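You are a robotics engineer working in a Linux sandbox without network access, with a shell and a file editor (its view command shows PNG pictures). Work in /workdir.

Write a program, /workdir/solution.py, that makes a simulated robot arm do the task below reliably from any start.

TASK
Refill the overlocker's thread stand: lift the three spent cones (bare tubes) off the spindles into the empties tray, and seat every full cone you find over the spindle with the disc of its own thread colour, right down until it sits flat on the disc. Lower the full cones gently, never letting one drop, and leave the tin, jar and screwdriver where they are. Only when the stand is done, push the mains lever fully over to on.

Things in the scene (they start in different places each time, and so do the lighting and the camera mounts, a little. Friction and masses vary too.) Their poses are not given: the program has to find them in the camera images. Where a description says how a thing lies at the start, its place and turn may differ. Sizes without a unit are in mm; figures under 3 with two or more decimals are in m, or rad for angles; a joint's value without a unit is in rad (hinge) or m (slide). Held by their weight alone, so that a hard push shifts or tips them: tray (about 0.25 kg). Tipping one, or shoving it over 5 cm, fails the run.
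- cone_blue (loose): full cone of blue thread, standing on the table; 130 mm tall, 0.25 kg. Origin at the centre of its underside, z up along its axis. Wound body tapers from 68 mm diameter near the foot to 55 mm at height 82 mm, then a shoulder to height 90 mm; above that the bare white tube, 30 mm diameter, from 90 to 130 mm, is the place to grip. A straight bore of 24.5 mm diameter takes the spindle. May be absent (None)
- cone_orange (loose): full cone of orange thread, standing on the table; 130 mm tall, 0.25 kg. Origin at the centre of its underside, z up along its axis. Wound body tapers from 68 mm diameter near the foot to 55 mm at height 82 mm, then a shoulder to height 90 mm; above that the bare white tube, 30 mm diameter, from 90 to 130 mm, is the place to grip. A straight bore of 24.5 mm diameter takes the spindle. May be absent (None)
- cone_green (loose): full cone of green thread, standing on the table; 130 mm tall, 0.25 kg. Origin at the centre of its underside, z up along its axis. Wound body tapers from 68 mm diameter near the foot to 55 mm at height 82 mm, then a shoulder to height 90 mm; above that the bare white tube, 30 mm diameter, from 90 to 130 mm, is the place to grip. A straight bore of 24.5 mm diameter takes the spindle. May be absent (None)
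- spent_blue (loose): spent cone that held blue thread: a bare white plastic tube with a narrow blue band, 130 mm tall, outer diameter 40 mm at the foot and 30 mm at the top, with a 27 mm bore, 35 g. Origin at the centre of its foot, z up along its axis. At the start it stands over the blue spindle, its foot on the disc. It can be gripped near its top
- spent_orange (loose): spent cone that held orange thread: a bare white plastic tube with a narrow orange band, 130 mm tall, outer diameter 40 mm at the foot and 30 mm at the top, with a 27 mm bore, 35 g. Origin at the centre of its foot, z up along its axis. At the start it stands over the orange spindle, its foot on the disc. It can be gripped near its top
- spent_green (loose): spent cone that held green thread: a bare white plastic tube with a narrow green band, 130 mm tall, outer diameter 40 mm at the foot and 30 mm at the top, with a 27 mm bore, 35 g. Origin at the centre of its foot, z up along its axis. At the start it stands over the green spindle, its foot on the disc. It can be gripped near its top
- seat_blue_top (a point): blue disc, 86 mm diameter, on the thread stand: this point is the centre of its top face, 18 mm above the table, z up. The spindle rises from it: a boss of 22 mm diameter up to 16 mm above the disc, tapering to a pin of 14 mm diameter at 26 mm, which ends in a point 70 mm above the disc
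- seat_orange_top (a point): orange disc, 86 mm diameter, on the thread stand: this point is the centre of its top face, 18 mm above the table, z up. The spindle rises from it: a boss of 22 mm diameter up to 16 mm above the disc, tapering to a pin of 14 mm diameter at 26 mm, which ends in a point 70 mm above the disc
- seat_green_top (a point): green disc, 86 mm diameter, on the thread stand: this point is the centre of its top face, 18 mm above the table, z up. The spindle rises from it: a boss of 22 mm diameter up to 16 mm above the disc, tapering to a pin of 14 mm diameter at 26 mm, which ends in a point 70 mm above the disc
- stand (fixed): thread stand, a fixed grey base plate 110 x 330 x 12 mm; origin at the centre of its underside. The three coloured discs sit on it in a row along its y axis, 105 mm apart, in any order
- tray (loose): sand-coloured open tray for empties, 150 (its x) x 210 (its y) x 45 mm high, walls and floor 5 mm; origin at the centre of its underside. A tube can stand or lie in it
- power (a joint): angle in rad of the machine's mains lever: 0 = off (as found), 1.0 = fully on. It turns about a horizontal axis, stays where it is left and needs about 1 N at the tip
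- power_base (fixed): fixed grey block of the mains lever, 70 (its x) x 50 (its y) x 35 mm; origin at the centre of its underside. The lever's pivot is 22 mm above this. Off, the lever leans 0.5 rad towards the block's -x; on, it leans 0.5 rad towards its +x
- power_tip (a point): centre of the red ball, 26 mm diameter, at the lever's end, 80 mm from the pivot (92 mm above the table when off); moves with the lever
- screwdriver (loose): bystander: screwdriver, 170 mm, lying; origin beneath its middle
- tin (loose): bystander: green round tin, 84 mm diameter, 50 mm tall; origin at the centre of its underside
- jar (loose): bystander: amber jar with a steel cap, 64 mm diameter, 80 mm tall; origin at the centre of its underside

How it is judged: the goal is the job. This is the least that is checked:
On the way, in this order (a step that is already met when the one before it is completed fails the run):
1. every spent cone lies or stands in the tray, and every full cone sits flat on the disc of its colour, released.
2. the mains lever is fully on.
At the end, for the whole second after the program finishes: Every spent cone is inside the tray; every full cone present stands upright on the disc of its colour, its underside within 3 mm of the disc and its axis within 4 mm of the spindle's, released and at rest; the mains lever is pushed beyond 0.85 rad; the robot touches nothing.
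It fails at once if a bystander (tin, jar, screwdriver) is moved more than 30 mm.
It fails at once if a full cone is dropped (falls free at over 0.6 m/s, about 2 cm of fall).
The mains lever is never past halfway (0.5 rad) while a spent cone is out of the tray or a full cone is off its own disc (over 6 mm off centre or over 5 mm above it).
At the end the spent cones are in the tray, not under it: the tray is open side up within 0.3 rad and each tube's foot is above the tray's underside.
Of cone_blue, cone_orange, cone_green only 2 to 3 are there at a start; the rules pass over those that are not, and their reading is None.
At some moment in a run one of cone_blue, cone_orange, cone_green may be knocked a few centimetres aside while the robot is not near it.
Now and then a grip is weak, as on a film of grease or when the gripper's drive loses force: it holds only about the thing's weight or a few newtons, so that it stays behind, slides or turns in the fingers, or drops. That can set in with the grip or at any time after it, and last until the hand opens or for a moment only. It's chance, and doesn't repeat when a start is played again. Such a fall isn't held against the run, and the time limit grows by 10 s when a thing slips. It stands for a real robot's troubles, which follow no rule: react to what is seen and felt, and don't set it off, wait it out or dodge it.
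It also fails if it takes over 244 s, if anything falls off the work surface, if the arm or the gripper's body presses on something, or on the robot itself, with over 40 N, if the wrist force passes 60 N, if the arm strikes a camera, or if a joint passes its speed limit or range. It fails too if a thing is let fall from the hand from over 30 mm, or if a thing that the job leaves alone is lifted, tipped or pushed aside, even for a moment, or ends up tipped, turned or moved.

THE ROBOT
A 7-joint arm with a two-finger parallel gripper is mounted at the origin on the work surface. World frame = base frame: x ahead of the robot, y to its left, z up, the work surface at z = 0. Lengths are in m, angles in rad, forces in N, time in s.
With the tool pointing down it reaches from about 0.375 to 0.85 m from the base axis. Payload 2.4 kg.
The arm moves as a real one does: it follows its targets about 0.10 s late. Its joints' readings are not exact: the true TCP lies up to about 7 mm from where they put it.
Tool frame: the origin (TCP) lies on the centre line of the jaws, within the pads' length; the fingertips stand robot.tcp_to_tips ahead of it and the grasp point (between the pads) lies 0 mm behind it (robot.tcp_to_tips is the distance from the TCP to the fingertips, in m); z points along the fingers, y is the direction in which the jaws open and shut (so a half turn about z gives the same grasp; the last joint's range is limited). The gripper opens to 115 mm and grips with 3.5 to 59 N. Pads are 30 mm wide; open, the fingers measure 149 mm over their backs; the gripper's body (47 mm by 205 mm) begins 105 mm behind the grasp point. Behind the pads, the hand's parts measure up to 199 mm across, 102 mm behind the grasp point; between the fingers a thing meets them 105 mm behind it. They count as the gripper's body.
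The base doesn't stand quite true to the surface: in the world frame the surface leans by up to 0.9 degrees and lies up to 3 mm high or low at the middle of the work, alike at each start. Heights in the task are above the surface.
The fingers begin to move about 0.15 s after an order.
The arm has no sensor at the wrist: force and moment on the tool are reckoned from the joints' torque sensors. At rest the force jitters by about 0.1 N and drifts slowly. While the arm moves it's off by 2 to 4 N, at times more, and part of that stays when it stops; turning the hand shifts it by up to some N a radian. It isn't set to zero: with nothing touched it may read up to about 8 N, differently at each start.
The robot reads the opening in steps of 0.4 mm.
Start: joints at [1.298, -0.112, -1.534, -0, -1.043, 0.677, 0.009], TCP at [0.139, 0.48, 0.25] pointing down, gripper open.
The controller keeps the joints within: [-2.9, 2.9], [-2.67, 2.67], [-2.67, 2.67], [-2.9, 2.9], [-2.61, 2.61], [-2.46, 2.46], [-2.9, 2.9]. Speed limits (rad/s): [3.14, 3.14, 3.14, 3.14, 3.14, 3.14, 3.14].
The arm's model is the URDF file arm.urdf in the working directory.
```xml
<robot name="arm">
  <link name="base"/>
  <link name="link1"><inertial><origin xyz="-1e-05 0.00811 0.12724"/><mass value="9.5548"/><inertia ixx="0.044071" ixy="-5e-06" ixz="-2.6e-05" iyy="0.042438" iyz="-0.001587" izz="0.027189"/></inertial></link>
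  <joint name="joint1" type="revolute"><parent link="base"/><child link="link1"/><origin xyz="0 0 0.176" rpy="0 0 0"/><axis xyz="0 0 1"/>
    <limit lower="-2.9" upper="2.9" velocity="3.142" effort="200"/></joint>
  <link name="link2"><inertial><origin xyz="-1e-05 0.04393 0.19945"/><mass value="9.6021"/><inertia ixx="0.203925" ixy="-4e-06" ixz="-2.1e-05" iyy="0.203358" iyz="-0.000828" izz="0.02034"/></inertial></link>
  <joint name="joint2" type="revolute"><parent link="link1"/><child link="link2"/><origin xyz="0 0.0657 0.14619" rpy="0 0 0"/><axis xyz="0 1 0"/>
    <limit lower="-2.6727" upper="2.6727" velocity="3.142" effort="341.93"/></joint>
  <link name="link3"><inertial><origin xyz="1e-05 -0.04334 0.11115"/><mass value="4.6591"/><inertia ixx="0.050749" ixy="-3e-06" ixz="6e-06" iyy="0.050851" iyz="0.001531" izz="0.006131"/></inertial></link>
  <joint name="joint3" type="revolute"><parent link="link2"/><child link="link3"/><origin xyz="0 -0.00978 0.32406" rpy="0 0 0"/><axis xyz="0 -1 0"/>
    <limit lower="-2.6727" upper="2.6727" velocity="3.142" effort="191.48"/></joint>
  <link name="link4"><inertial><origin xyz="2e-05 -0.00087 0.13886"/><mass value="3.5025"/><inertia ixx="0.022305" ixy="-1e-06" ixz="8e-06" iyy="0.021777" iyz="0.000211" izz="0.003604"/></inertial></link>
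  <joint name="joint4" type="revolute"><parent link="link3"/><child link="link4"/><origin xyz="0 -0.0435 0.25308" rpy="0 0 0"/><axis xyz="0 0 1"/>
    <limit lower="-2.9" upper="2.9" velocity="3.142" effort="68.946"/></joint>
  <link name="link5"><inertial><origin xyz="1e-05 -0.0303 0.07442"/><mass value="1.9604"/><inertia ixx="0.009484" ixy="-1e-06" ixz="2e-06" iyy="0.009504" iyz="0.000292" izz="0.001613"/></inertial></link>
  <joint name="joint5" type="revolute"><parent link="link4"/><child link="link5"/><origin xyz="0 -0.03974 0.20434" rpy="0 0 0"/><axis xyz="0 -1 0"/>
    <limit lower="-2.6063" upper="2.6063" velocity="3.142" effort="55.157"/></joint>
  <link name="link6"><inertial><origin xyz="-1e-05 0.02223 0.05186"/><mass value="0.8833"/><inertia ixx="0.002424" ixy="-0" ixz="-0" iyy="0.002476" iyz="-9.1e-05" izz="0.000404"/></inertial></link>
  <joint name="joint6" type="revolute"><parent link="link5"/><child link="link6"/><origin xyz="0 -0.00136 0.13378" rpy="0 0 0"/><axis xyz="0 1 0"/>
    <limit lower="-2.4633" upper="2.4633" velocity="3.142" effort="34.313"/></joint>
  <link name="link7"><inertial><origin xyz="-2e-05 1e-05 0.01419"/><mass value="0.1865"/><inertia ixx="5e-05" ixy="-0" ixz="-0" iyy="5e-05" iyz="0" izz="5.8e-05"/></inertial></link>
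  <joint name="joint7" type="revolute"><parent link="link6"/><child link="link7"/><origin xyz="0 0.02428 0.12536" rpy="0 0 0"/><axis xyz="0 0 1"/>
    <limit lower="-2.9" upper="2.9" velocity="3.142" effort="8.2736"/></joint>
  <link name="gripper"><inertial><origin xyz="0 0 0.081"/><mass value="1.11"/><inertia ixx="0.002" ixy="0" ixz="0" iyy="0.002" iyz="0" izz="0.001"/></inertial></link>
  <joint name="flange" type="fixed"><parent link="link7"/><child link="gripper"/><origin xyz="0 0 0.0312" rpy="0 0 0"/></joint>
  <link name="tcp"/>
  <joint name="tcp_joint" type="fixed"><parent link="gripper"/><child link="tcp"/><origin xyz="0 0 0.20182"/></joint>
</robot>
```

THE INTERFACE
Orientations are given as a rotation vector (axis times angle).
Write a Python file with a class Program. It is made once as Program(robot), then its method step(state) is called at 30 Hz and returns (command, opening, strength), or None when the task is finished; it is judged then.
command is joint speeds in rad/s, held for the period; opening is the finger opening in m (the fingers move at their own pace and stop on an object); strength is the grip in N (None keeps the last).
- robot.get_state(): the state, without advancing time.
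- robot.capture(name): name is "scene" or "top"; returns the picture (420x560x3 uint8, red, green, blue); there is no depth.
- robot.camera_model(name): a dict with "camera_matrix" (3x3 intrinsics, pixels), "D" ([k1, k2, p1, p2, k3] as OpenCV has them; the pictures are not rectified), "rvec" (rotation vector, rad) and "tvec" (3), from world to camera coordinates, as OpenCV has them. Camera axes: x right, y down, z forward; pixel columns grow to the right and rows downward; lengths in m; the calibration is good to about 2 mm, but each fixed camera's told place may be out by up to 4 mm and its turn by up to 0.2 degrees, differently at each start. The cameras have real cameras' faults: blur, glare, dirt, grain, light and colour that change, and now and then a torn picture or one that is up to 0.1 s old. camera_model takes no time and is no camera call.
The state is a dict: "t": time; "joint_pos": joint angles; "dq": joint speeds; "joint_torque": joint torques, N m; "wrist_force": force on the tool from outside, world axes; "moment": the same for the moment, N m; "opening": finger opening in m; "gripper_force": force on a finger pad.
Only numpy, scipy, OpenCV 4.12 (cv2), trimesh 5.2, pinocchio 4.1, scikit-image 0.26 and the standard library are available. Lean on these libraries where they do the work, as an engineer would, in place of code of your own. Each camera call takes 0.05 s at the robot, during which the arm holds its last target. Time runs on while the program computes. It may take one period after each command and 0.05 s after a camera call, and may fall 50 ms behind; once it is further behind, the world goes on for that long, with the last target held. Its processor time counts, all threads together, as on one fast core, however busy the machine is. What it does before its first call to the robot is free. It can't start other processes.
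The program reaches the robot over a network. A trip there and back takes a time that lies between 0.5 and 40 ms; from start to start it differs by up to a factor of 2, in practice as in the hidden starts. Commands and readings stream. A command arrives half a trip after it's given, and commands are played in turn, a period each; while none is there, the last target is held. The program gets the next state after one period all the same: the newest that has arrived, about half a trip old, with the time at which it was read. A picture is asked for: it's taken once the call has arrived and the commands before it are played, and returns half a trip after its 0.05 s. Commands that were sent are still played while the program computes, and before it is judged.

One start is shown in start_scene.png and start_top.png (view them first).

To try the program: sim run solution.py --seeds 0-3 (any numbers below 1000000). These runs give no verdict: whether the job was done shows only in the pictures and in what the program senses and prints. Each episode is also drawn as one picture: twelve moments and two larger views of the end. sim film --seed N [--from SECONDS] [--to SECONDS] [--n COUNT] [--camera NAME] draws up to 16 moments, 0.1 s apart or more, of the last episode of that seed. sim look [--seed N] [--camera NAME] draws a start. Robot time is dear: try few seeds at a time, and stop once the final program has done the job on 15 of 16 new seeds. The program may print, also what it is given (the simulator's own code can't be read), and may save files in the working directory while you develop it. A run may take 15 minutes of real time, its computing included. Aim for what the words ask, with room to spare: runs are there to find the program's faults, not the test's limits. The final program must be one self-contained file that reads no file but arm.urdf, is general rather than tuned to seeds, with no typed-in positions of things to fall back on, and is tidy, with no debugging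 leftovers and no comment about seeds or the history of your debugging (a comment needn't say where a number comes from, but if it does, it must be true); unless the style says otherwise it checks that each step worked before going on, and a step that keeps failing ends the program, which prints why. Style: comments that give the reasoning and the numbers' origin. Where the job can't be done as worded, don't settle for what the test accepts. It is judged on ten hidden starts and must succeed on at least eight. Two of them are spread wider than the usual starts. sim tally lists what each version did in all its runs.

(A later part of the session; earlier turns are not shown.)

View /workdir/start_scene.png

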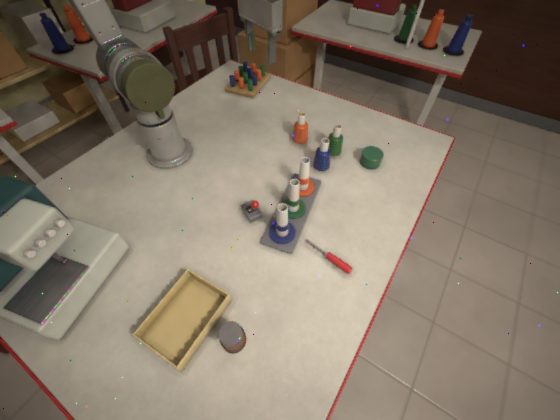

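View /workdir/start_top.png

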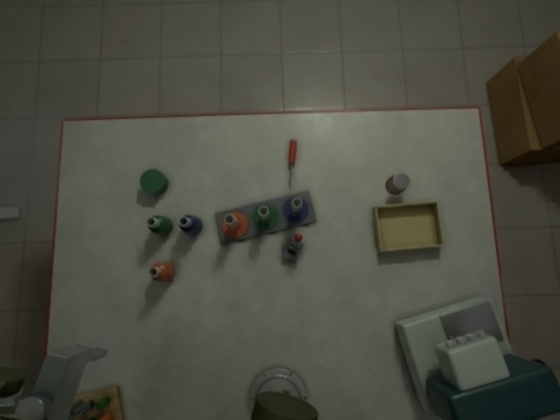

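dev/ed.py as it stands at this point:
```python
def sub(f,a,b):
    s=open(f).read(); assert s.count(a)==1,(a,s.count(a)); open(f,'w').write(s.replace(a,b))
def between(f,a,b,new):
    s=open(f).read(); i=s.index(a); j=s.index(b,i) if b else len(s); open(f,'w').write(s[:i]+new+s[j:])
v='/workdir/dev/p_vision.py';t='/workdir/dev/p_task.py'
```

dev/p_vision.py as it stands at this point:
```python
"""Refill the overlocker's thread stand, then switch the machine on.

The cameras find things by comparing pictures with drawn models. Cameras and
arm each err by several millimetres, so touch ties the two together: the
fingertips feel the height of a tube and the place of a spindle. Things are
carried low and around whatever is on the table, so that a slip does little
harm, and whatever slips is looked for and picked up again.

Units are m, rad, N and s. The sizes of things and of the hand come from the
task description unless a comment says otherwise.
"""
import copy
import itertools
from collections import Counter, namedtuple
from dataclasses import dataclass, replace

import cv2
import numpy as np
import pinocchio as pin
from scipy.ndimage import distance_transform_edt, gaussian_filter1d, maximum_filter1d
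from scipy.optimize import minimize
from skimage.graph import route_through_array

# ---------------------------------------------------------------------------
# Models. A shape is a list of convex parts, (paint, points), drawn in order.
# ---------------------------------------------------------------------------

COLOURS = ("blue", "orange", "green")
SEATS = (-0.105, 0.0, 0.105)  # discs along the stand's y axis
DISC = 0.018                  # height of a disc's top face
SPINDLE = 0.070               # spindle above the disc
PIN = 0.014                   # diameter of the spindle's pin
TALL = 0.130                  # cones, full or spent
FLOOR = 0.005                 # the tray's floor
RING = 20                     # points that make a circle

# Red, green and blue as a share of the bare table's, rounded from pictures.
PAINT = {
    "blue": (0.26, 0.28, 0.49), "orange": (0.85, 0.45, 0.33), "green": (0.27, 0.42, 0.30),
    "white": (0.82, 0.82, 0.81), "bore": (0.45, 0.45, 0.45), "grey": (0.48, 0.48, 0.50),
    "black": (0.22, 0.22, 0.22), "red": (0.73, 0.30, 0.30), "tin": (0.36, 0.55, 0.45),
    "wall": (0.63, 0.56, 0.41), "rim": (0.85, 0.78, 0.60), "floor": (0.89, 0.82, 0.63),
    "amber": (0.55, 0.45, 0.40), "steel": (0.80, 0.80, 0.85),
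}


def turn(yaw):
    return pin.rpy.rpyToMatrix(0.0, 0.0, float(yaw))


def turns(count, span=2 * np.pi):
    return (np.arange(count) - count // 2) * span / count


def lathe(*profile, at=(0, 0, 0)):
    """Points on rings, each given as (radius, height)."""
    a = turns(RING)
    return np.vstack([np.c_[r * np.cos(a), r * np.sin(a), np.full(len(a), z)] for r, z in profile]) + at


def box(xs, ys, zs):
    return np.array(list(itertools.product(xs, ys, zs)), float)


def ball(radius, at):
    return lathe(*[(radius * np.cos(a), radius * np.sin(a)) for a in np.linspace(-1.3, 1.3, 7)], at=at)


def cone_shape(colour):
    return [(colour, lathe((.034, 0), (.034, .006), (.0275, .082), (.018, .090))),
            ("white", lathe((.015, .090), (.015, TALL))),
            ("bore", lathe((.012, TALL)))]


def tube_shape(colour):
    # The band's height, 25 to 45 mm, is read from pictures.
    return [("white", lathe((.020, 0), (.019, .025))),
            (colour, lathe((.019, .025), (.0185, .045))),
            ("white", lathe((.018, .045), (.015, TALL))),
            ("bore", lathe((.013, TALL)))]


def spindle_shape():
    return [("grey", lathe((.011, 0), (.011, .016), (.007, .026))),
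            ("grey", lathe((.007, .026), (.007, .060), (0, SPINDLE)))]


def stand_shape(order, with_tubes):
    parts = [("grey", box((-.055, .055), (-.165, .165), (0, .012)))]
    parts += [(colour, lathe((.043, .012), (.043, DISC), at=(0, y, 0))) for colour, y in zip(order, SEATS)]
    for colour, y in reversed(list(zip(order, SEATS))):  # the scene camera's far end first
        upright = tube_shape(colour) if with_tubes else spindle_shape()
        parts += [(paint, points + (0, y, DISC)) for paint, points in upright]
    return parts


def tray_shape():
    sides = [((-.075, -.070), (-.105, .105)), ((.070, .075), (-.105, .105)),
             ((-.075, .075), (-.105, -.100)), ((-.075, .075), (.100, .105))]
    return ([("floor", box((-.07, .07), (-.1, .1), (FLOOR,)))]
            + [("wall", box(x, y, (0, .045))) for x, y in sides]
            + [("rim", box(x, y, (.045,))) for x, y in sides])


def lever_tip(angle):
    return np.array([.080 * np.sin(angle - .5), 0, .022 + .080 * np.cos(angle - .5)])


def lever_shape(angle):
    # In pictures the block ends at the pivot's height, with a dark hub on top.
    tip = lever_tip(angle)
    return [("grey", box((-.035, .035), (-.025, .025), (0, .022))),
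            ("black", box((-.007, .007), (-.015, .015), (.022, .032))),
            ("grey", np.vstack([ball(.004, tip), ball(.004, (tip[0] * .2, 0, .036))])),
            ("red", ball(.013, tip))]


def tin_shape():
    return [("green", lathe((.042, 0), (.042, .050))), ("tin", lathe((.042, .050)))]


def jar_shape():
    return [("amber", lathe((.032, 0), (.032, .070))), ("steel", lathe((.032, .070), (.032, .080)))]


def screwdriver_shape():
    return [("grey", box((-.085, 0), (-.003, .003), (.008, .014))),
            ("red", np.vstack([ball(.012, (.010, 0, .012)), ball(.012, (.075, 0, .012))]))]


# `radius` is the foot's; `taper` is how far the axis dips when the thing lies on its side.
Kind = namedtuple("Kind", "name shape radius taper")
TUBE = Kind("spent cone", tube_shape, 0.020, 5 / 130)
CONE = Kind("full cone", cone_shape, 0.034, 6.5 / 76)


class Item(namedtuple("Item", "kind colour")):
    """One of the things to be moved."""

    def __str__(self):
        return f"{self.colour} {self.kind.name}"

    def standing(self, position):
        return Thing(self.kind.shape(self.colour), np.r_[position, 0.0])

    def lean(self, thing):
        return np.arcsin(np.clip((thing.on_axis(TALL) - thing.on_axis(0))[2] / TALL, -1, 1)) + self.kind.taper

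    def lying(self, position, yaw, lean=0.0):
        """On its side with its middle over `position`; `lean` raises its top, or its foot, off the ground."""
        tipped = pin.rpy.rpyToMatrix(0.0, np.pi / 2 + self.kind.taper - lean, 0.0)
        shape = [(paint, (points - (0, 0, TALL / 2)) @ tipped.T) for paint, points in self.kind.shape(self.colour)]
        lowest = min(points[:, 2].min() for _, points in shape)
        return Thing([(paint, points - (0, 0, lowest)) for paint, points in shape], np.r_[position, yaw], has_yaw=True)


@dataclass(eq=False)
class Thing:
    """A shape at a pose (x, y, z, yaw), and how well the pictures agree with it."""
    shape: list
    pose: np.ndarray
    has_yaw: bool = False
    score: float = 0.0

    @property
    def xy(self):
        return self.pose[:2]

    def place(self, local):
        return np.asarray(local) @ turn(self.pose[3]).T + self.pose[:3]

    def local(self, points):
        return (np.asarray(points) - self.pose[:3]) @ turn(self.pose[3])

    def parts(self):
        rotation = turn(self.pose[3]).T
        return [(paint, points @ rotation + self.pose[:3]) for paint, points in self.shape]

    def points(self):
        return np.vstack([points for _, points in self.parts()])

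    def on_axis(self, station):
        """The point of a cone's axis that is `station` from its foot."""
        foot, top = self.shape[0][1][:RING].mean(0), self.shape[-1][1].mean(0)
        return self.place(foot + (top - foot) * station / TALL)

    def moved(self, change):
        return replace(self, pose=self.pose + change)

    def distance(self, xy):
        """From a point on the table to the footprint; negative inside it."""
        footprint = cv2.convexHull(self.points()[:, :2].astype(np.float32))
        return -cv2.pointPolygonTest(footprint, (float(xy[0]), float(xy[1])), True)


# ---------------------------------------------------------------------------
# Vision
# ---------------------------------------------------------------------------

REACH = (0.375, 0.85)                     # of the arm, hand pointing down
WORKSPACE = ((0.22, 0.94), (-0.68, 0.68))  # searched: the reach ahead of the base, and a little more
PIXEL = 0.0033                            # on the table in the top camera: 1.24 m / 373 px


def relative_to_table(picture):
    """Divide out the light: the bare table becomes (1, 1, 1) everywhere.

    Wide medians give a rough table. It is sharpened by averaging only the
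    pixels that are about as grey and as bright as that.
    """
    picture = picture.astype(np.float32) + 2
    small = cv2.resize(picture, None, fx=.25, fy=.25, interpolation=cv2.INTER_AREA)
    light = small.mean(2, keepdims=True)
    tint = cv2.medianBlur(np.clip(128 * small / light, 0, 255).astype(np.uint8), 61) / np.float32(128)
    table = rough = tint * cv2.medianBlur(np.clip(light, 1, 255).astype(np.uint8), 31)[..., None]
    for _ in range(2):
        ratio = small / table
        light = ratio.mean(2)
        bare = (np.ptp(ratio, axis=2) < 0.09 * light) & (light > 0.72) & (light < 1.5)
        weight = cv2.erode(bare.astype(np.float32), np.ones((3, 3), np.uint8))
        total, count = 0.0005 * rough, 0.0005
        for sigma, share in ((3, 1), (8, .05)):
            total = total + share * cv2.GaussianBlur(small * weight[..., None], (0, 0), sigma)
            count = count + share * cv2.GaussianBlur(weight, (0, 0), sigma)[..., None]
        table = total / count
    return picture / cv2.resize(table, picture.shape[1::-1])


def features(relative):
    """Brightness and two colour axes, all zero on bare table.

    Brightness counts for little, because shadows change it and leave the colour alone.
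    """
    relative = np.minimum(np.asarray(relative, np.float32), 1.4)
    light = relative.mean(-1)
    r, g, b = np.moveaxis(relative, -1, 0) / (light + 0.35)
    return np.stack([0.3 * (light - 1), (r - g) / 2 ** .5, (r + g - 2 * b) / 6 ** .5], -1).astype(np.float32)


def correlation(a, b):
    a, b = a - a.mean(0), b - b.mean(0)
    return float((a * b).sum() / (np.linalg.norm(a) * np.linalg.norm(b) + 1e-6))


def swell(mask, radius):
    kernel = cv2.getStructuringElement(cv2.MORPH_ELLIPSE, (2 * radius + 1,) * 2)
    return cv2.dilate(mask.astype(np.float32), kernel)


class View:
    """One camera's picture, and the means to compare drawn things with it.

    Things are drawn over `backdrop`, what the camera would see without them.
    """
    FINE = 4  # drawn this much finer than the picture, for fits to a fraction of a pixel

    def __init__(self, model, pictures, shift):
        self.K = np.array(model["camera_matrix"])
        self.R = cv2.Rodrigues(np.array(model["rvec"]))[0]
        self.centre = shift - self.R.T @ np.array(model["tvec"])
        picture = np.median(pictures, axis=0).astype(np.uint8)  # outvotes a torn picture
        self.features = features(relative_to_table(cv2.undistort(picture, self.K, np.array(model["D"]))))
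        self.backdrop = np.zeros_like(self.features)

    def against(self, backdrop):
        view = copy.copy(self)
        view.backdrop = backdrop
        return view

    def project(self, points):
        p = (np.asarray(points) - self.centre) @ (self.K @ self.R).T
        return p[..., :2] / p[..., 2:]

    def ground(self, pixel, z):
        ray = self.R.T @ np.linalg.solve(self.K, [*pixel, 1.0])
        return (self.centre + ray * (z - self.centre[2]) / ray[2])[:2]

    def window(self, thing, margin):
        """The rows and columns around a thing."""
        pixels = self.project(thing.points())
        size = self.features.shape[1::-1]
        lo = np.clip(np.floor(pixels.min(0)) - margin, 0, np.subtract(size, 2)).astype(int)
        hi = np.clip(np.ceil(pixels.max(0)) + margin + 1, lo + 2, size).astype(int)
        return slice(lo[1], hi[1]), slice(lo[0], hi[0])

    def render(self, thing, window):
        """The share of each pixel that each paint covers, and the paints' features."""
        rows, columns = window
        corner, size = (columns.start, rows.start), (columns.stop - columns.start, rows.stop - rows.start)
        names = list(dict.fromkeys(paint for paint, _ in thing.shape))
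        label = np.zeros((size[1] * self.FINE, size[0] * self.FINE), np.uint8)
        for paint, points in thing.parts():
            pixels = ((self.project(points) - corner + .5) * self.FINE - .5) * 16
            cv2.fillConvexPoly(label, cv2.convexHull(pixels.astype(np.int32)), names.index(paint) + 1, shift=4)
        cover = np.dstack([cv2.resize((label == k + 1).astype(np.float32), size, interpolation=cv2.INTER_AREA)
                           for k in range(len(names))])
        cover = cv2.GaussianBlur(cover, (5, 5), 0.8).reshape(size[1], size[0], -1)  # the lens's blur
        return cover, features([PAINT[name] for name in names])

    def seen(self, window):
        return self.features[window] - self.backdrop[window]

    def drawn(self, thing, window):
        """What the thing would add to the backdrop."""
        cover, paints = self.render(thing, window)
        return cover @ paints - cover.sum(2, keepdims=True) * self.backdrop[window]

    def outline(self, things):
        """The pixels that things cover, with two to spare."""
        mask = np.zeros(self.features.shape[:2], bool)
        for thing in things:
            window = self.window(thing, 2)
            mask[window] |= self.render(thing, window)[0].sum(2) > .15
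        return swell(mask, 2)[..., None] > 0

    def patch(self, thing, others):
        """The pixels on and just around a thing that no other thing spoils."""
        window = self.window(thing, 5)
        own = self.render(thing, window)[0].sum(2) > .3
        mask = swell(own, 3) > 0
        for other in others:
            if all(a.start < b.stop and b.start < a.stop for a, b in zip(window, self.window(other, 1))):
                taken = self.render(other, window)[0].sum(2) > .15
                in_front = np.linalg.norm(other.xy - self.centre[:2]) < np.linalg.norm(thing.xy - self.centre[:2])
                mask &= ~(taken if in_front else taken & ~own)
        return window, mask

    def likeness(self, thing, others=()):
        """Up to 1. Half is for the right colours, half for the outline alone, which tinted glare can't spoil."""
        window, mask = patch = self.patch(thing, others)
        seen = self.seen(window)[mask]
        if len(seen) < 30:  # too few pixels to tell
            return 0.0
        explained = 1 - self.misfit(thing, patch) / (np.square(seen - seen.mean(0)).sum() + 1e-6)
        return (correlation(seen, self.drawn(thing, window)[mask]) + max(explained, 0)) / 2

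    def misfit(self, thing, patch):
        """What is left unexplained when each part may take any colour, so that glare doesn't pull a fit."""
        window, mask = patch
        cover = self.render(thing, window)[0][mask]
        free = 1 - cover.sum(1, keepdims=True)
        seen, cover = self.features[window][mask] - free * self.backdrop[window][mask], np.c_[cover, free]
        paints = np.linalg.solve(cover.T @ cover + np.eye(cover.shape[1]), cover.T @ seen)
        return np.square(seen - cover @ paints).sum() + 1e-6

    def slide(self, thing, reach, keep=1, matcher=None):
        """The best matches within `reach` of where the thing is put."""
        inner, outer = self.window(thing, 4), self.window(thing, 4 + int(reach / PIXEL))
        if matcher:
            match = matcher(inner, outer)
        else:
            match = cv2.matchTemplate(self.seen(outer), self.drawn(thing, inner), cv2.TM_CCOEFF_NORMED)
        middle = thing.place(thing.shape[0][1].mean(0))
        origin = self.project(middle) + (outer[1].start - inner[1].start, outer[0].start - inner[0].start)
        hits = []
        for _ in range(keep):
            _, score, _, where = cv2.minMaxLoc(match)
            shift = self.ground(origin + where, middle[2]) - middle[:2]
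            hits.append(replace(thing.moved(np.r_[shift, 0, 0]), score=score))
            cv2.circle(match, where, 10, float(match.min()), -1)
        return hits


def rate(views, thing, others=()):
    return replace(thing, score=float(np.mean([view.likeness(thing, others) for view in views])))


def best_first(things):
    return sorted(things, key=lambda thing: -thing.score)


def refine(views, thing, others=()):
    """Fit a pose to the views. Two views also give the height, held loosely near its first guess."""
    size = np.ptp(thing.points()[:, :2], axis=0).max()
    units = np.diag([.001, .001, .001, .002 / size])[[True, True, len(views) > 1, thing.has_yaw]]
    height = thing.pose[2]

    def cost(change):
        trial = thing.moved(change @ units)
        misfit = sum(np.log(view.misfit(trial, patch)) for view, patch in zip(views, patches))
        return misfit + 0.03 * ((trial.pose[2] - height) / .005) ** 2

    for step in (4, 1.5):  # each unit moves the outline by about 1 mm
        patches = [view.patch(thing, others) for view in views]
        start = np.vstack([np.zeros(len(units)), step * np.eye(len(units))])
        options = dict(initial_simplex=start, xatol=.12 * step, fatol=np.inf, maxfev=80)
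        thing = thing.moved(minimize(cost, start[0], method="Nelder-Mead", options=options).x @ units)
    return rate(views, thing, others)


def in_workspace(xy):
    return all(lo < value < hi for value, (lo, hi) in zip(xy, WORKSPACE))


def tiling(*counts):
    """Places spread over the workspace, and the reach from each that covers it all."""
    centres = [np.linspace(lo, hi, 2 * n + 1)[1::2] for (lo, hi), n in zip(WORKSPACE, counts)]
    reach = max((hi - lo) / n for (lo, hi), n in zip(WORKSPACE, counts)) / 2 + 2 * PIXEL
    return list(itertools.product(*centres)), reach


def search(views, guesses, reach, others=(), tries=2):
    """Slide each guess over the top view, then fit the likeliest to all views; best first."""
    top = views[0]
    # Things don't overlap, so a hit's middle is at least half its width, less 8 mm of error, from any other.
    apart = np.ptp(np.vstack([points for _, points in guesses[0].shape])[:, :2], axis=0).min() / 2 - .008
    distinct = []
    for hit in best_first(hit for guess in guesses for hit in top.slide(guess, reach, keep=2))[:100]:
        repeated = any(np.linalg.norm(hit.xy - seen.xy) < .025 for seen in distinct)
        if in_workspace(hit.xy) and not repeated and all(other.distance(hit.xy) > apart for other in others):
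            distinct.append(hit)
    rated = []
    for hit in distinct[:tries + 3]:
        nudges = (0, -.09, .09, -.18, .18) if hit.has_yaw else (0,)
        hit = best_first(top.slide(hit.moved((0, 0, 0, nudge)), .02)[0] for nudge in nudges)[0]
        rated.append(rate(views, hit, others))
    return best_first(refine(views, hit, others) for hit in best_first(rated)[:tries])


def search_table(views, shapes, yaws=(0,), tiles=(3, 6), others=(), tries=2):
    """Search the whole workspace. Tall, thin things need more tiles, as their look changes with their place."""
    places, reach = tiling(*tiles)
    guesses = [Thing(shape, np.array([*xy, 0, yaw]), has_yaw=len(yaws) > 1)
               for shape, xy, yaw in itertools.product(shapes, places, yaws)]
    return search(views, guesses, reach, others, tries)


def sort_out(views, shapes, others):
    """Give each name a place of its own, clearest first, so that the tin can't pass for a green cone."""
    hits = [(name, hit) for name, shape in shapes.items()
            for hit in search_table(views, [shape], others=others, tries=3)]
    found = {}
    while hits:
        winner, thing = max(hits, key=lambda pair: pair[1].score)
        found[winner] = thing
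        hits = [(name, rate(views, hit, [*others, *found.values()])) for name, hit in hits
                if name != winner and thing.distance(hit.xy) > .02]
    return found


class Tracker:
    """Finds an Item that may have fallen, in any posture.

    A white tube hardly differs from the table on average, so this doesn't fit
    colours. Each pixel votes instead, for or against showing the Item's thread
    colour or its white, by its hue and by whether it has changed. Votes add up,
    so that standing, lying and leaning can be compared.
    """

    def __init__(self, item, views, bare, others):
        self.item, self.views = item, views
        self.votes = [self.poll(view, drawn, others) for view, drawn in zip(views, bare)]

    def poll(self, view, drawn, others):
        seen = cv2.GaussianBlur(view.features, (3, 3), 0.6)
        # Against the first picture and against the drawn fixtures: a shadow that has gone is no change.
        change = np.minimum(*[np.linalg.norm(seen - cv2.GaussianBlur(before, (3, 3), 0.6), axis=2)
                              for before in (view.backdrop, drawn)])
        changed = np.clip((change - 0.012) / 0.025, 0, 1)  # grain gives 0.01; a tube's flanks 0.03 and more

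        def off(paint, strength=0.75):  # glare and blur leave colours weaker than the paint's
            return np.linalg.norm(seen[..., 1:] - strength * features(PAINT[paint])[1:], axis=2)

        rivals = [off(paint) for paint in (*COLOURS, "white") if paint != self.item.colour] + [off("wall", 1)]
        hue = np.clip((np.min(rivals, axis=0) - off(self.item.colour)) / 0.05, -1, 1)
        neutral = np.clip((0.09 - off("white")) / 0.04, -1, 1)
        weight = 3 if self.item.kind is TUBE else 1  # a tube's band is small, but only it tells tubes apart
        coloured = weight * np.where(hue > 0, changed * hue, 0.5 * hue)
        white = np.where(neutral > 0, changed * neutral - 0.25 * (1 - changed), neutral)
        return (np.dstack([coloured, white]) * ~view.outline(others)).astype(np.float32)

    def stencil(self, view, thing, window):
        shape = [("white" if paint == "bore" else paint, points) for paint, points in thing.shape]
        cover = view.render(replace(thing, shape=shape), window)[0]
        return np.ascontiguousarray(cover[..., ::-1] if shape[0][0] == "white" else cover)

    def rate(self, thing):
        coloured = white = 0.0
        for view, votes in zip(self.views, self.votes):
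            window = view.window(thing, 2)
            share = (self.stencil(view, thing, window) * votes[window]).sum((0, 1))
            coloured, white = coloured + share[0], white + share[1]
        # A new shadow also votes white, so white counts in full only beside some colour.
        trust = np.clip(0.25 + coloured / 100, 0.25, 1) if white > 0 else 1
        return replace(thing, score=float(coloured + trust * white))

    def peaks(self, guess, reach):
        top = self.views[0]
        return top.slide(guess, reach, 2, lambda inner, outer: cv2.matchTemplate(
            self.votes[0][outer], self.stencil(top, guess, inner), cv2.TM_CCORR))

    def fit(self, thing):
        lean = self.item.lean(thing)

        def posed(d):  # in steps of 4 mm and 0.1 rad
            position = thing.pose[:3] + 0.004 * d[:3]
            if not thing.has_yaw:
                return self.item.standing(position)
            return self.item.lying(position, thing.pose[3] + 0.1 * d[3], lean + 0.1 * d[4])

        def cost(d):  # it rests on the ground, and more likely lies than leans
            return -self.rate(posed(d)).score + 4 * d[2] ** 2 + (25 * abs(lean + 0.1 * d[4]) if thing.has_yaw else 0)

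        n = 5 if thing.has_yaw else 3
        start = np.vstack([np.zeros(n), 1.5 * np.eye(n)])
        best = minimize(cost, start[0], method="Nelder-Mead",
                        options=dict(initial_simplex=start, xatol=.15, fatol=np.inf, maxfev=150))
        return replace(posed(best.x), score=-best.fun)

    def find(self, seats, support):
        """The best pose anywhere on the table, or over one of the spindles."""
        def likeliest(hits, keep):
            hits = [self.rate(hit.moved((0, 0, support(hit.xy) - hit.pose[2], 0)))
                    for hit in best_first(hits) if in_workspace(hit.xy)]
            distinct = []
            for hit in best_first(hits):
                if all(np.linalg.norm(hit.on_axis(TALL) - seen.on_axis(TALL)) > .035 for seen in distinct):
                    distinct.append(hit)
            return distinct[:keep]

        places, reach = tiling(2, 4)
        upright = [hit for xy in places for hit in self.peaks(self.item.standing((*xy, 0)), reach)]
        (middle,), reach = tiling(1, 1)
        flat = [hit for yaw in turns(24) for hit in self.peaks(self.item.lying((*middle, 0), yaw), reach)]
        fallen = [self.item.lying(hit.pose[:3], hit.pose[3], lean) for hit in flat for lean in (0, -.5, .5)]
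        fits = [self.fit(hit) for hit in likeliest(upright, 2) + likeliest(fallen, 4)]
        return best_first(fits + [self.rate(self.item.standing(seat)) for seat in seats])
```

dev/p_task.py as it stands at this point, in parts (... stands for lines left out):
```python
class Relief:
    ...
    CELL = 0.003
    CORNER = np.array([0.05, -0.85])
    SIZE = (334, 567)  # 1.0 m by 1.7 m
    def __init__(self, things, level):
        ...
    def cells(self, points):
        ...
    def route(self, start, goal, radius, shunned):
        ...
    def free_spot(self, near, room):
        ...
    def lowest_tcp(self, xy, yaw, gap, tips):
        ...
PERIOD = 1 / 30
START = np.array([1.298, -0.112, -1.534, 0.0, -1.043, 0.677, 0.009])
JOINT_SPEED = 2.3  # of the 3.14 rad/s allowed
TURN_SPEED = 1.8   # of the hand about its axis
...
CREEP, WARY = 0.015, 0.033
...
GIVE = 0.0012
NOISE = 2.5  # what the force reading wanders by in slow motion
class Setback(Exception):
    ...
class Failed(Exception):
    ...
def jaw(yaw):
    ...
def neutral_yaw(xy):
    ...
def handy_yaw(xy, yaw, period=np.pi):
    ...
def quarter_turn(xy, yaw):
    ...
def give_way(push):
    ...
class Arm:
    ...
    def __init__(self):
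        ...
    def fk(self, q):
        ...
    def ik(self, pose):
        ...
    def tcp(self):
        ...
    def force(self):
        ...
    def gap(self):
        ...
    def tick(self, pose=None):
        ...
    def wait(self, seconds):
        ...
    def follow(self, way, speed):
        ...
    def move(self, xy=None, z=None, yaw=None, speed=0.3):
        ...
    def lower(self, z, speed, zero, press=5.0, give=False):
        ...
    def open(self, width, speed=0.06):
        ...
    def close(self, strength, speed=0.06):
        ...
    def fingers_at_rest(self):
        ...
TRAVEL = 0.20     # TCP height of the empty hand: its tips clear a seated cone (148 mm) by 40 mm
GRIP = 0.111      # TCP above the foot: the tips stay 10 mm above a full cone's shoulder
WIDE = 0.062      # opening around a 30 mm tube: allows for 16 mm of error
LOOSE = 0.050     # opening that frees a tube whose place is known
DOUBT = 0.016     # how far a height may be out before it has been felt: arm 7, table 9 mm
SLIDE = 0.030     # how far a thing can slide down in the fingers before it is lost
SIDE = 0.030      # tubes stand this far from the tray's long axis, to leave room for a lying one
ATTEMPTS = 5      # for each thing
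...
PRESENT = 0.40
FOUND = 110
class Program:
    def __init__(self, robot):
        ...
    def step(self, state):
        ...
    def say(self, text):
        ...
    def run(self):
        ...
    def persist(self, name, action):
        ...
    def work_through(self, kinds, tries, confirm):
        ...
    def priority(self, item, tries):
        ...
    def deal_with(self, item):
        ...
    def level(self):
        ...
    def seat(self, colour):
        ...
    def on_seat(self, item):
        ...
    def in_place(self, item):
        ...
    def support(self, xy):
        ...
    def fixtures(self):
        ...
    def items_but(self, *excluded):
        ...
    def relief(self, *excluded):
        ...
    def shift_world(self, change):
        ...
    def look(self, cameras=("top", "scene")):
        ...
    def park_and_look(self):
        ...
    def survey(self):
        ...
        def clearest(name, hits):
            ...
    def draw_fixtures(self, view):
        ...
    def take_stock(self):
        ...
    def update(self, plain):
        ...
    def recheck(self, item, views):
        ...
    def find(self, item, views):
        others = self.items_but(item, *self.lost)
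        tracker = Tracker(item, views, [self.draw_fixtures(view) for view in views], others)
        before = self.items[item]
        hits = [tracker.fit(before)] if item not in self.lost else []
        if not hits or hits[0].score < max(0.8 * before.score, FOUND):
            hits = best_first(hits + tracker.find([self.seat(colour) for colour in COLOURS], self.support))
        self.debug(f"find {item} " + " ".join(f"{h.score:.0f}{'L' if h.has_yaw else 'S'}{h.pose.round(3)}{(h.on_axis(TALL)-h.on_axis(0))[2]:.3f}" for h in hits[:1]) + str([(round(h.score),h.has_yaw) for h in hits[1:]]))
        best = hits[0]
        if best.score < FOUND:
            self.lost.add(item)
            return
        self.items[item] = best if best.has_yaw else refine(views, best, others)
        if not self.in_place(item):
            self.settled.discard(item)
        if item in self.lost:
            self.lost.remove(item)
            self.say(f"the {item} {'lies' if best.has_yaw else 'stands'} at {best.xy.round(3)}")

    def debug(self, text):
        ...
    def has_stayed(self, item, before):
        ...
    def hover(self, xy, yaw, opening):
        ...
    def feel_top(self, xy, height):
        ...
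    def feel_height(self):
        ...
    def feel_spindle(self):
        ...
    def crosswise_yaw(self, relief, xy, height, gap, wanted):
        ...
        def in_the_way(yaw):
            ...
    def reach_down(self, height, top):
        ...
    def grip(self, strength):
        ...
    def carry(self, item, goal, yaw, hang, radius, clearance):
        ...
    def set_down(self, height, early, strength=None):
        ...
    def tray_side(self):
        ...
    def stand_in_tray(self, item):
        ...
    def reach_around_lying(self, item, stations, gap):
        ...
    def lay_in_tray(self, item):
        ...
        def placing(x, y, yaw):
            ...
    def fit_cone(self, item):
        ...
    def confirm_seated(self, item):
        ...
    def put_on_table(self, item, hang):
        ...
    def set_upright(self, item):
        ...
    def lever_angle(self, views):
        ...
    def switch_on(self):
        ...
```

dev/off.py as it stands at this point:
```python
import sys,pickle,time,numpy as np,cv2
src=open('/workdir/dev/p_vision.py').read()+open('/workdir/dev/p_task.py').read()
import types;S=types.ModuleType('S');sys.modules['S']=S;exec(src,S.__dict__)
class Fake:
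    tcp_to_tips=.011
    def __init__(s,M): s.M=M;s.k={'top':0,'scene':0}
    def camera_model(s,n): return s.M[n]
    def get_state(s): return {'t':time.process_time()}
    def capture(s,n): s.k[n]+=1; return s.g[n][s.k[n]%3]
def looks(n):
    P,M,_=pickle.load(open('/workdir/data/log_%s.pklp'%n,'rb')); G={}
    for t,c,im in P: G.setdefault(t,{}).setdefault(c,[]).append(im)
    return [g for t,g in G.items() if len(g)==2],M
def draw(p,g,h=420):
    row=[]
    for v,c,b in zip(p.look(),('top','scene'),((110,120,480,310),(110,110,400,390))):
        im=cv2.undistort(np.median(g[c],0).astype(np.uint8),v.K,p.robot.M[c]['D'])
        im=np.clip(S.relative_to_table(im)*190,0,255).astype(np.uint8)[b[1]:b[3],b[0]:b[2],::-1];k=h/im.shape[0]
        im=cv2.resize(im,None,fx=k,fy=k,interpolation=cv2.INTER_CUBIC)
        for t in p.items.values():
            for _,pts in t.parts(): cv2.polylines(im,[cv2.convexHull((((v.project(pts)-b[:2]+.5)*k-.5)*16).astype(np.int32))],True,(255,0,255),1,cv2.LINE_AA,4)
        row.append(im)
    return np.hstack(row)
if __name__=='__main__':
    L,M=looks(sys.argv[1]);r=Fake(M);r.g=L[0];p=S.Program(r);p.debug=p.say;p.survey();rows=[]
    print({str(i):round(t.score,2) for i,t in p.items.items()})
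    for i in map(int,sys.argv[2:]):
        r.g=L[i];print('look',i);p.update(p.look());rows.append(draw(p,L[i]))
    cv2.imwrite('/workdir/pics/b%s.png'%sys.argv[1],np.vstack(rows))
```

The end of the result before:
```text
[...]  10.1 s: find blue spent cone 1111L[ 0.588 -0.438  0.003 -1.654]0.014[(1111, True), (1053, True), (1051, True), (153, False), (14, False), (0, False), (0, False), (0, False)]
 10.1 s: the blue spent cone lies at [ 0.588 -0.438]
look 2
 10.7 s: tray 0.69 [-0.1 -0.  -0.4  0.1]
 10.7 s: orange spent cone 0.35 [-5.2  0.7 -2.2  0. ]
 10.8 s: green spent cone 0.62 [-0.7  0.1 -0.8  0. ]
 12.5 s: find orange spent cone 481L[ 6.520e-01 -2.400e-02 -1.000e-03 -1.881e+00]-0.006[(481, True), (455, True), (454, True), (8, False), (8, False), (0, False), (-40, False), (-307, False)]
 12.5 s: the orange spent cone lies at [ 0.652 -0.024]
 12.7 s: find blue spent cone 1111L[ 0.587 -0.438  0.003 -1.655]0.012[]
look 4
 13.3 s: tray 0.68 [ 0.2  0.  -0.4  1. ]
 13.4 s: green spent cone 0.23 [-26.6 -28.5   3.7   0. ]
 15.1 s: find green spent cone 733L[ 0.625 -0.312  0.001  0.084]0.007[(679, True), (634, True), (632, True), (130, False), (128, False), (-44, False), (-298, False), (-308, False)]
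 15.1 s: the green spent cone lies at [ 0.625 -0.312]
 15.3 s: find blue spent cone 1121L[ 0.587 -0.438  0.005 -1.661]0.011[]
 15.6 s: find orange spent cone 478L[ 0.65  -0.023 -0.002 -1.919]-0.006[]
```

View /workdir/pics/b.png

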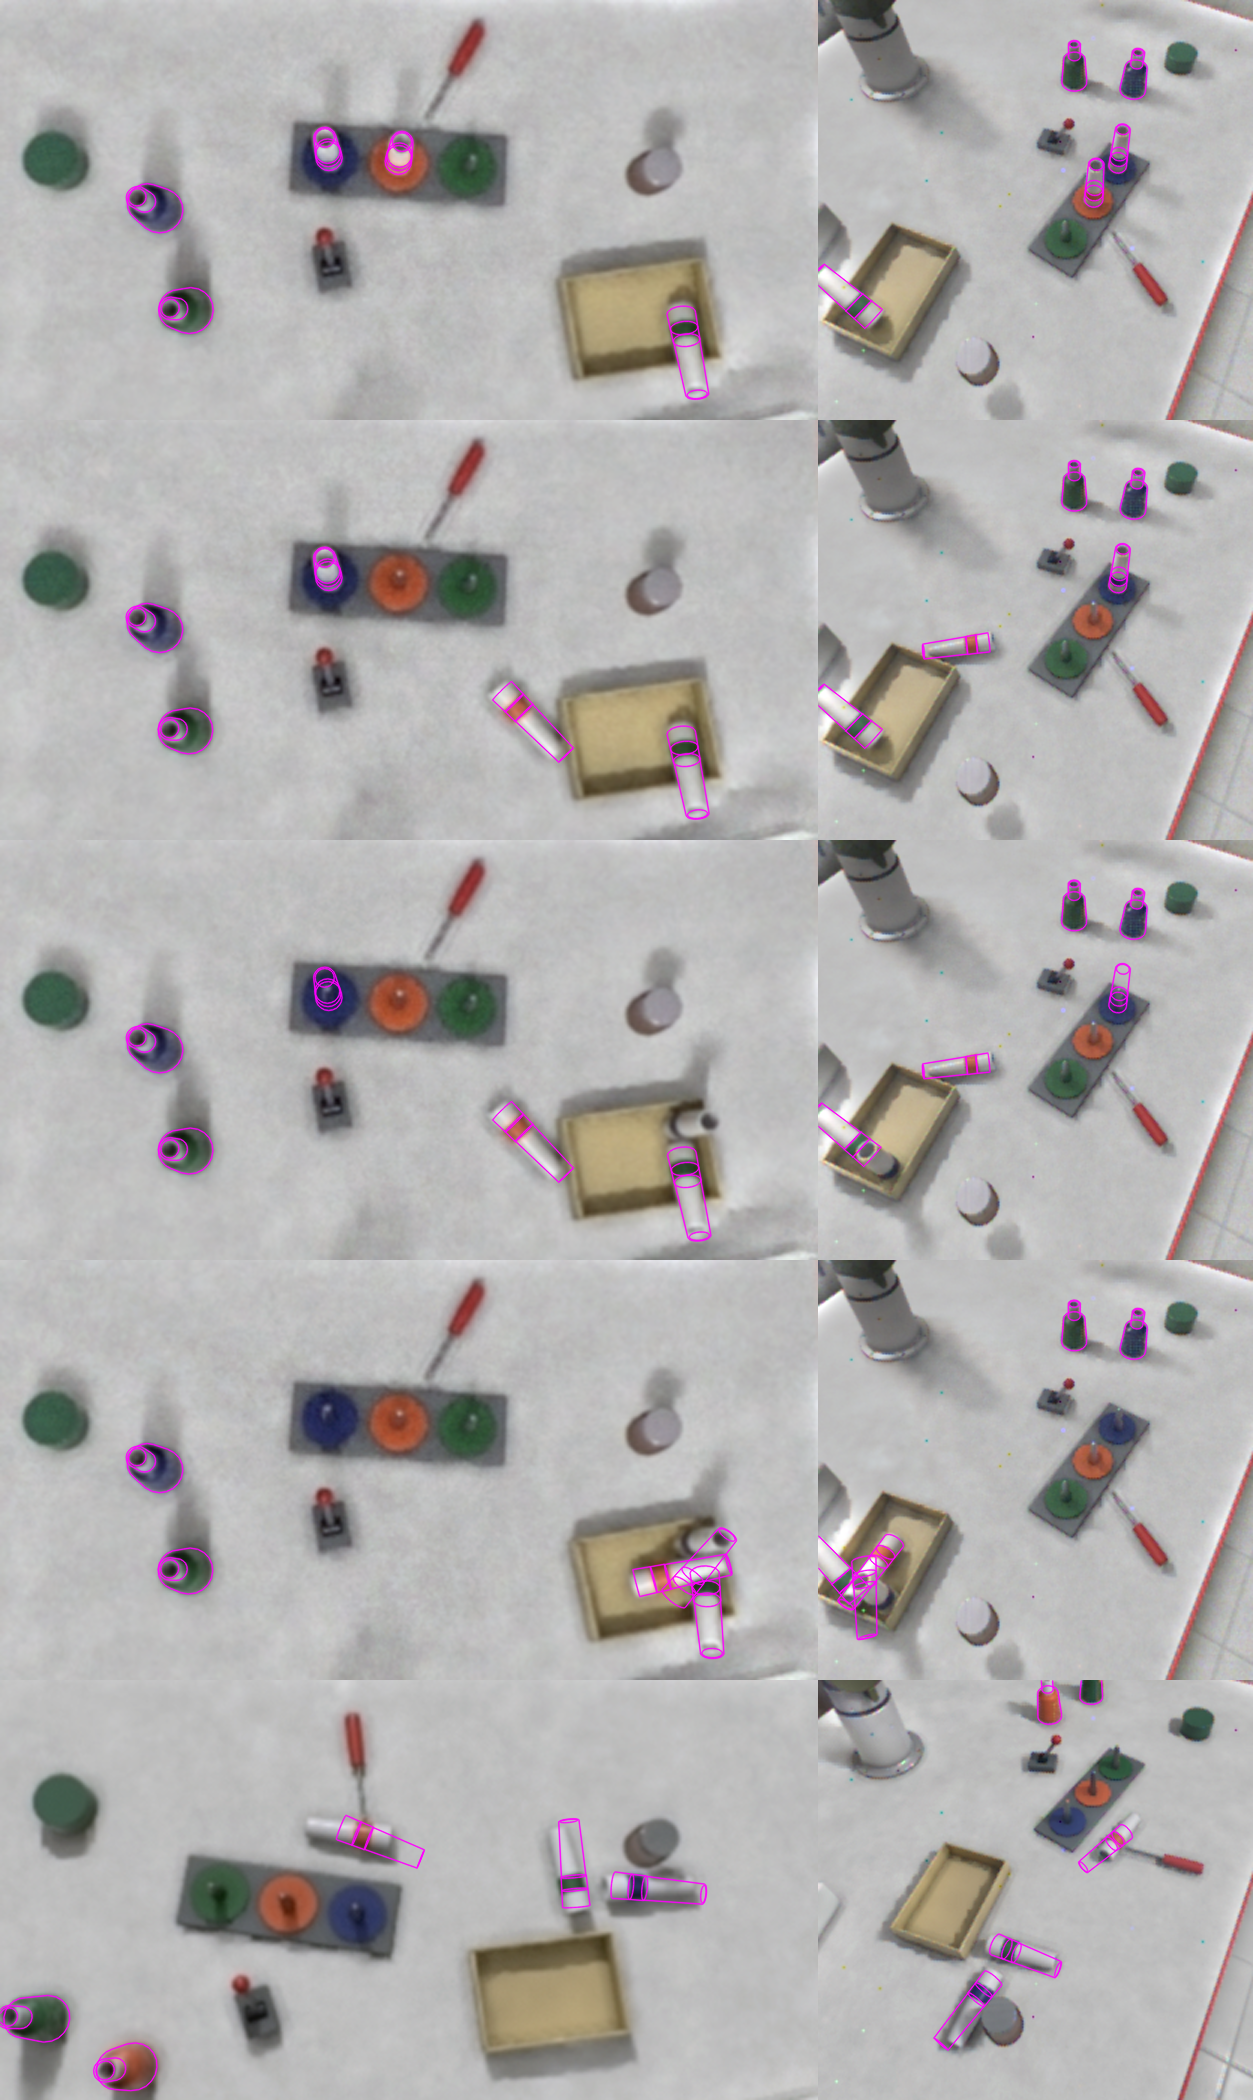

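```bash
cd /workdir; cat > dev/vm.py <<'E'
from off import *
rows=[]
for n,i,c in (('-0.03534',4,'orange'),('-0.05236',6,'blue')):
    L,M=looks(n);r=Fake(M);r.g=L[0];p=S.Program(r);p.survey();r.g=L[i]
    V=[v.against(b) for v,b in zip(p.look(),p.backdrops)]
    T=S.Tracker(S.Item(S.TUBE,c),V,[p.draw_fixtures(v) for v in V],[])
    row=[]
    for vt,b in zip(T.votes,((150,130,480,310),(110,150,400,390))):
        im=np.clip(np.dstack([128+127*vt[...,1],128+127*vt[...,1],128+40*vt[...,0]]),0,255).astype(np.uint8)[b[1]:b[3],b[0]:b[2]]
        row.append(cv2.resize(im,(int(im.shape[1]*500/im.shape[0]),500),interpolation=cv2.INTER_NEAREST))
    rows.append(np.hstack(row))
    if c=='orange':
        for yaw,xy in ((1.5,(.662,.042)),(-1.9,(.651,-.024))):
            f=T.fit(T.item.lying((*xy,0),yaw));print(f.score,f.pose)
cv2.imwrite('/workdir/pics/b.png',np.vstack(rows))
E
python3 dev/vm.py
```

View /workdir/pics/b.png

```text
  9.3 s: discs: blue, orange, green; full cones: orange, green
453.1445319019232 [ 6.59116601e-01  3.89852450e-02 -1.58645616e-03  1.65704933e+00]
478.7787322891642 [ 6.50694852e-01 -2.34947317e-02 -4.42078773e-04 -1.90196500e+00]
 18.1 s: discs: green, orange, blue; full cones: blue, green
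```

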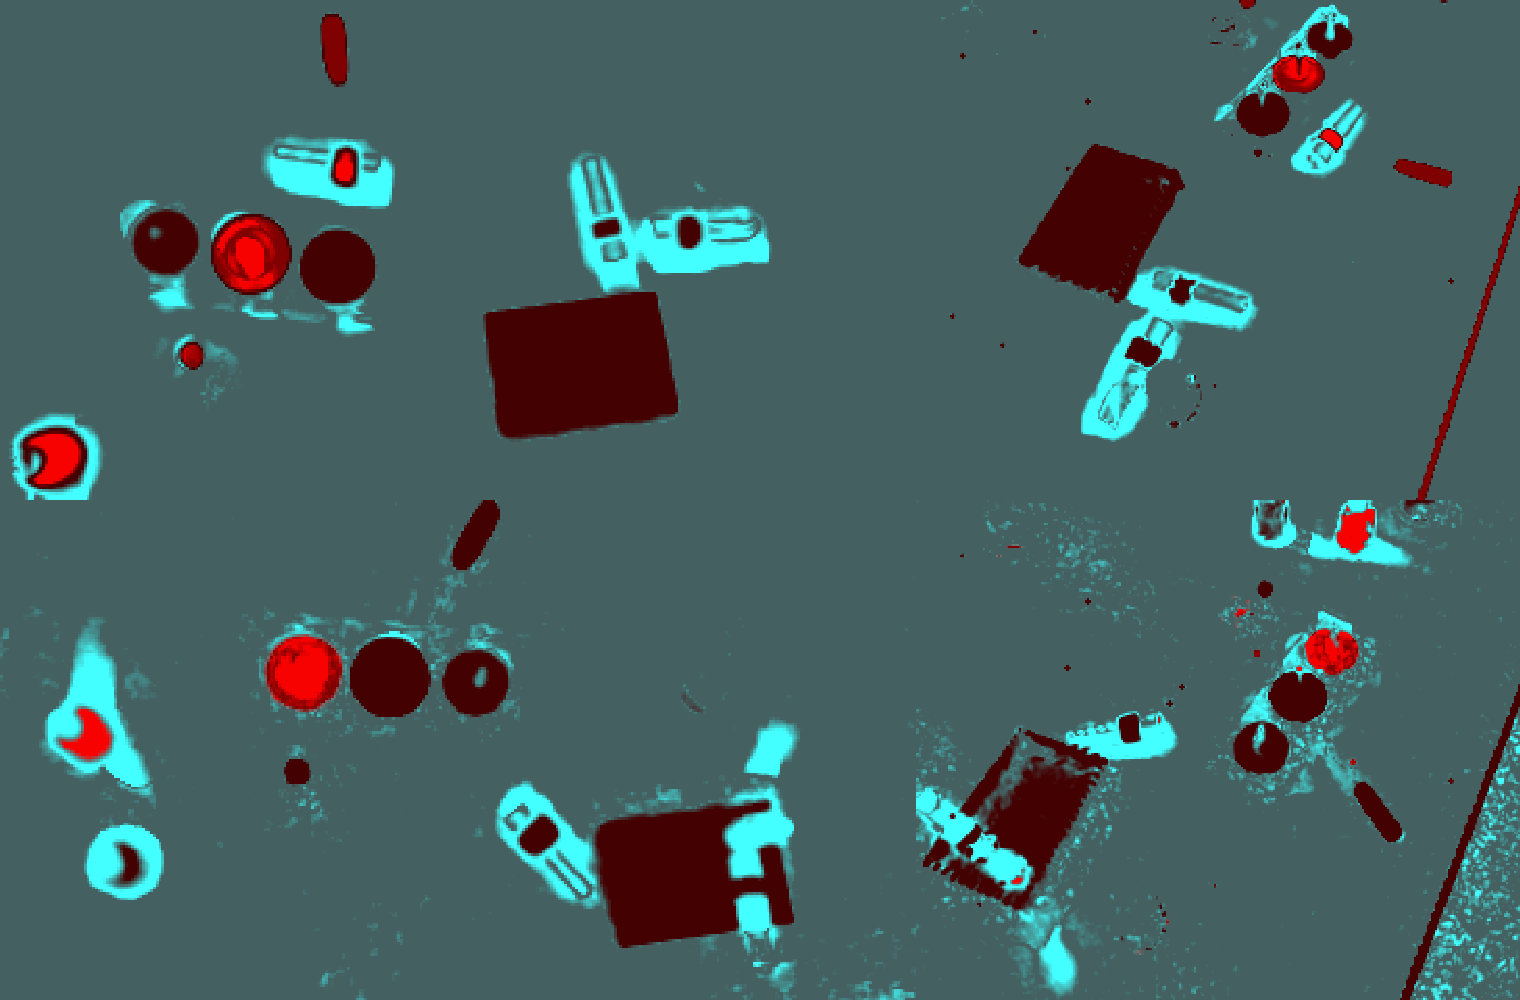

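```bash
cd /workdir/dev; python3 - <<'E'
from ed import *
between(v,'    def poll(self','    def stencil','''    def poll(self, view, drawn, others):
        seen, first, drawn = (cv2.GaussianBlur(f, (3, 3), 0.6) for f in (view.features, view.backdrop, drawn))
        # Against the first picture and against the drawn fixtures: a shadow that has gone is no change.
        change = np.minimum(np.linalg.norm(seen - first, axis=2), np.linalg.norm(seen - drawn, axis=2))
        changed = np.clip((change - 0.012) / 0.025, 0, 1)  # from a twenty-fifth to an eighth of the table's brightness
        # Between its lit and its dark flank a tube is just as bright as the table: close those streaks.
        changed = cv2.morphologyEx(changed, cv2.MORPH_CLOSE, np.ones((4, 4), np.uint8))

        def off(picture, paint, strength=0.75):  # glare and blur leave colours weaker than the paint's
            return np.linalg.norm(picture[..., 1:] - strength * features(PAINT[paint])[1:], axis=2)

        def hue(picture):
            rivals = [off(picture, paint) for paint in (*COLOURS, "white") if paint != self.item.colour]
            margin = np.min([*rivals, off(picture, "wall", 1)], axis=0) - off(picture, self.item.colour)
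            return np.clip(margin / 0.05, -1, 1)

        match = hue(seen)
        weight = 3 if self.item.kind is TUBE else 1  # a tube's band is small, but only it tells tubes apart
        coloured = weight * np.where(match > 0, changed * match * (hue(drawn) <= 0), 0.5 * match)  # discs don't vote
        neutral = np.clip((0.09 - off(seen, "white")) / 0.04, -1, 1)
        lit = np.clip(1 + 8 * (seen - first)[..., 0], 0.5, 1)  # what has darkened may be only a shadow
        white = np.where(neutral > 0, changed * neutral * lit - 0.7 * (1 - changed), neutral)
        return (np.dstack([coloured, white]) * ~view.outline(others)).astype(np.float32)

''')
sub(v,'''        # A new shadow also votes white, so white counts in full only beside some colour.
        trust = np.clip(0.25 + coloured / 100, 0.25, 1) if white > 0 else 1
''','''        # A long shadow passes for a lying tube but for the band. A standing tube's band may be hidden.
        trust = np.clip(0.25 + coloured / 100, 0.25, 1) if white > 0 and thing.has_yaw else 1
''')
sub(v,'''    def find(self, seats, support):
        """The best pose anywhere on the table, or over one of the spindles."""''','''    def find(self, last, seats, support):
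        """Poses, best first: upright near where it was last or over a spindle, or fallen anywhere."""''')
sub(v,'''        places, reach = tiling(2, 4)
        upright = [hit for xy in places for hit in self.peaks(self.item.standing((*xy, 0)), reach)]
''','''        upright = self.peaks(self.item.standing((*last, 0)), 0.15)
''')
sub(t,"tracker.find([self.seat","tracker.find(before.xy, [self.seat")
sub('off.py',"r.g=L[i];print('look',i);","r.g=L[i];print('look',i);(sys.argv[1]=='-0.05236' and i==6) and p.items.update({S.Item(S.TUBE,'blue'):S.Item(S.TUBE,'blue').standing((.46,-.48,0))});")
E
cd ..;export OMP_NUM_THREADS=1; python3 dev/off.py -0.05236 1 4 6 7 | grep -v full;python3 dev/off.py -0.03534 1 2 4| grep find; python3 dev/off.py -0.05274 0 >/dev/null
```

```text
look 1
  9.3 s: tray 0.47 [ 0.7  0.4 -0.7 18. ]
  9.4 s: green spent cone 0.11 [-2.  -2.3 -9.8  0. ]
  9.5 s: orange spent cone 0.88 [0.8 0.3 4.1 0. ]
  9.5 s: blue spent cone 0.81 [0.9 0.7 1.7 0. ]
 11.3 s: find green spent cone 953L[ 0.379 -0.493  0.007  3.08 ]0.068[(953, True), (648, True), (41, True), (0, False), (0, False), (0, False), (0, False), (-65, False)]
 11.3 s: the green spent cone lies at [ 0.379 -0.493]
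look 4
 11.9 s: tray 0.45 [-0.1  1.6 -0.9 13.5]
 12.0 s: orange spent cone 0.28 [-15.1   2.9  -4.9   0. ]
 12.1 s: blue spent cone 0.81 [-0.1  0.2  0.9  0. ]
 13.9 s: find orange spent cone 596L[ 0.444 -0.276 -0.003 -2.426]-0.003[(594, True), (367, True), (365, True), (0, False), (0, False), (-74, False), (-167, False), (-228, False)]
 13.9 s: the orange spent cone lies at [ 0.444 -0.276]
 14.2 s: find green spent cone 967L[ 0.38  -0.492  0.009  3.063]0.069[]
look 6
 14.9 s: tray 0.41 [ 0.1  1.3 -1.2 16.4]
 15.0 s: blue spent cone 0.03 [ 7.1 25.1  4.7  0. ]
 16.8 s: find blue spent cone 97S[ 0.47  -0.496  0.008  0.   ]0.130[(38, True), (36, True), (29, True), (29, True), (-229, False), (-247, False), (-330, False)]
 18.3 s: find green spent cone 751L[ 0.377 -0.492  0.014  3.082]0.064[(738, True), (632, True), (614, True), (245, False), (94, False), (38, True), (-67, False), (-330, False), (-387, False)]
 18.6 s: find orange spent cone 602L[ 0.444 -0.277 -0.004 -2.412]-0.003[]
look 7
 19.5 s: tray 0.29 [ -0.7 -17.8  -0.6  45.6]
 21.3 s: find blue spent cone 200S[ 0.45  -0.517  0.006  0.   ]0.130[(85, True), (83, True), (37, True), (28, True), (-229, False), (-245, False), (-317, False)]
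 21.4 s: the blue spent cone stands at [ 0.45  -0.517]
 23.1 s: find green spent cone 474L[ 0.385 -0.516  0.012  2.87 ]0.101[(385, True), (333, True), (319, True), (266, False), (218, True), (-65, False), (-317, False), (-381, False)]
 24.8 s: find orange spent cone 657L[ 0.437 -0.49   0.011 -1.281]0.034[(656, True), (652, True), (560, True), (-41, False), (-143, False), (-229, False), (-363, True), (-381, False)]
 11.8 s: find blue spent cone 1049L[ 0.593 -0.439  0.003 -1.531]0.013[(1048, True), (1047, True), (1045, True), (0, False), (0, False), (0, False), (-99, False), (-178, False)]
 14.3 s: find orange spent cone 355L[ 0.667  0.038 -0.002  1.491]0.029[(355, True), (348, True), (348, True), (0, False), (-96, False), (-118, False), (-179, False), (-337, False)]
 14.6 s: find blue spent cone 1046L[ 0.593 -0.438  0.006 -1.536]0.009[]
 16.9 s: find green spent cone 599L[ 0.624 -0.306 -0.     0.189]0.009[(598, True), (439, True), (417, True), (-47, False), (-197, False), (-211, False), (-341, False), (-360, False)]
 17.2 s: find blue spent cone 1064L[ 0.594 -0.438  0.007 -1.524]0.008[]
 17.5 s: find orange spent cone 353L[ 0.667  0.038 -0.002  1.491]0.029[]
```

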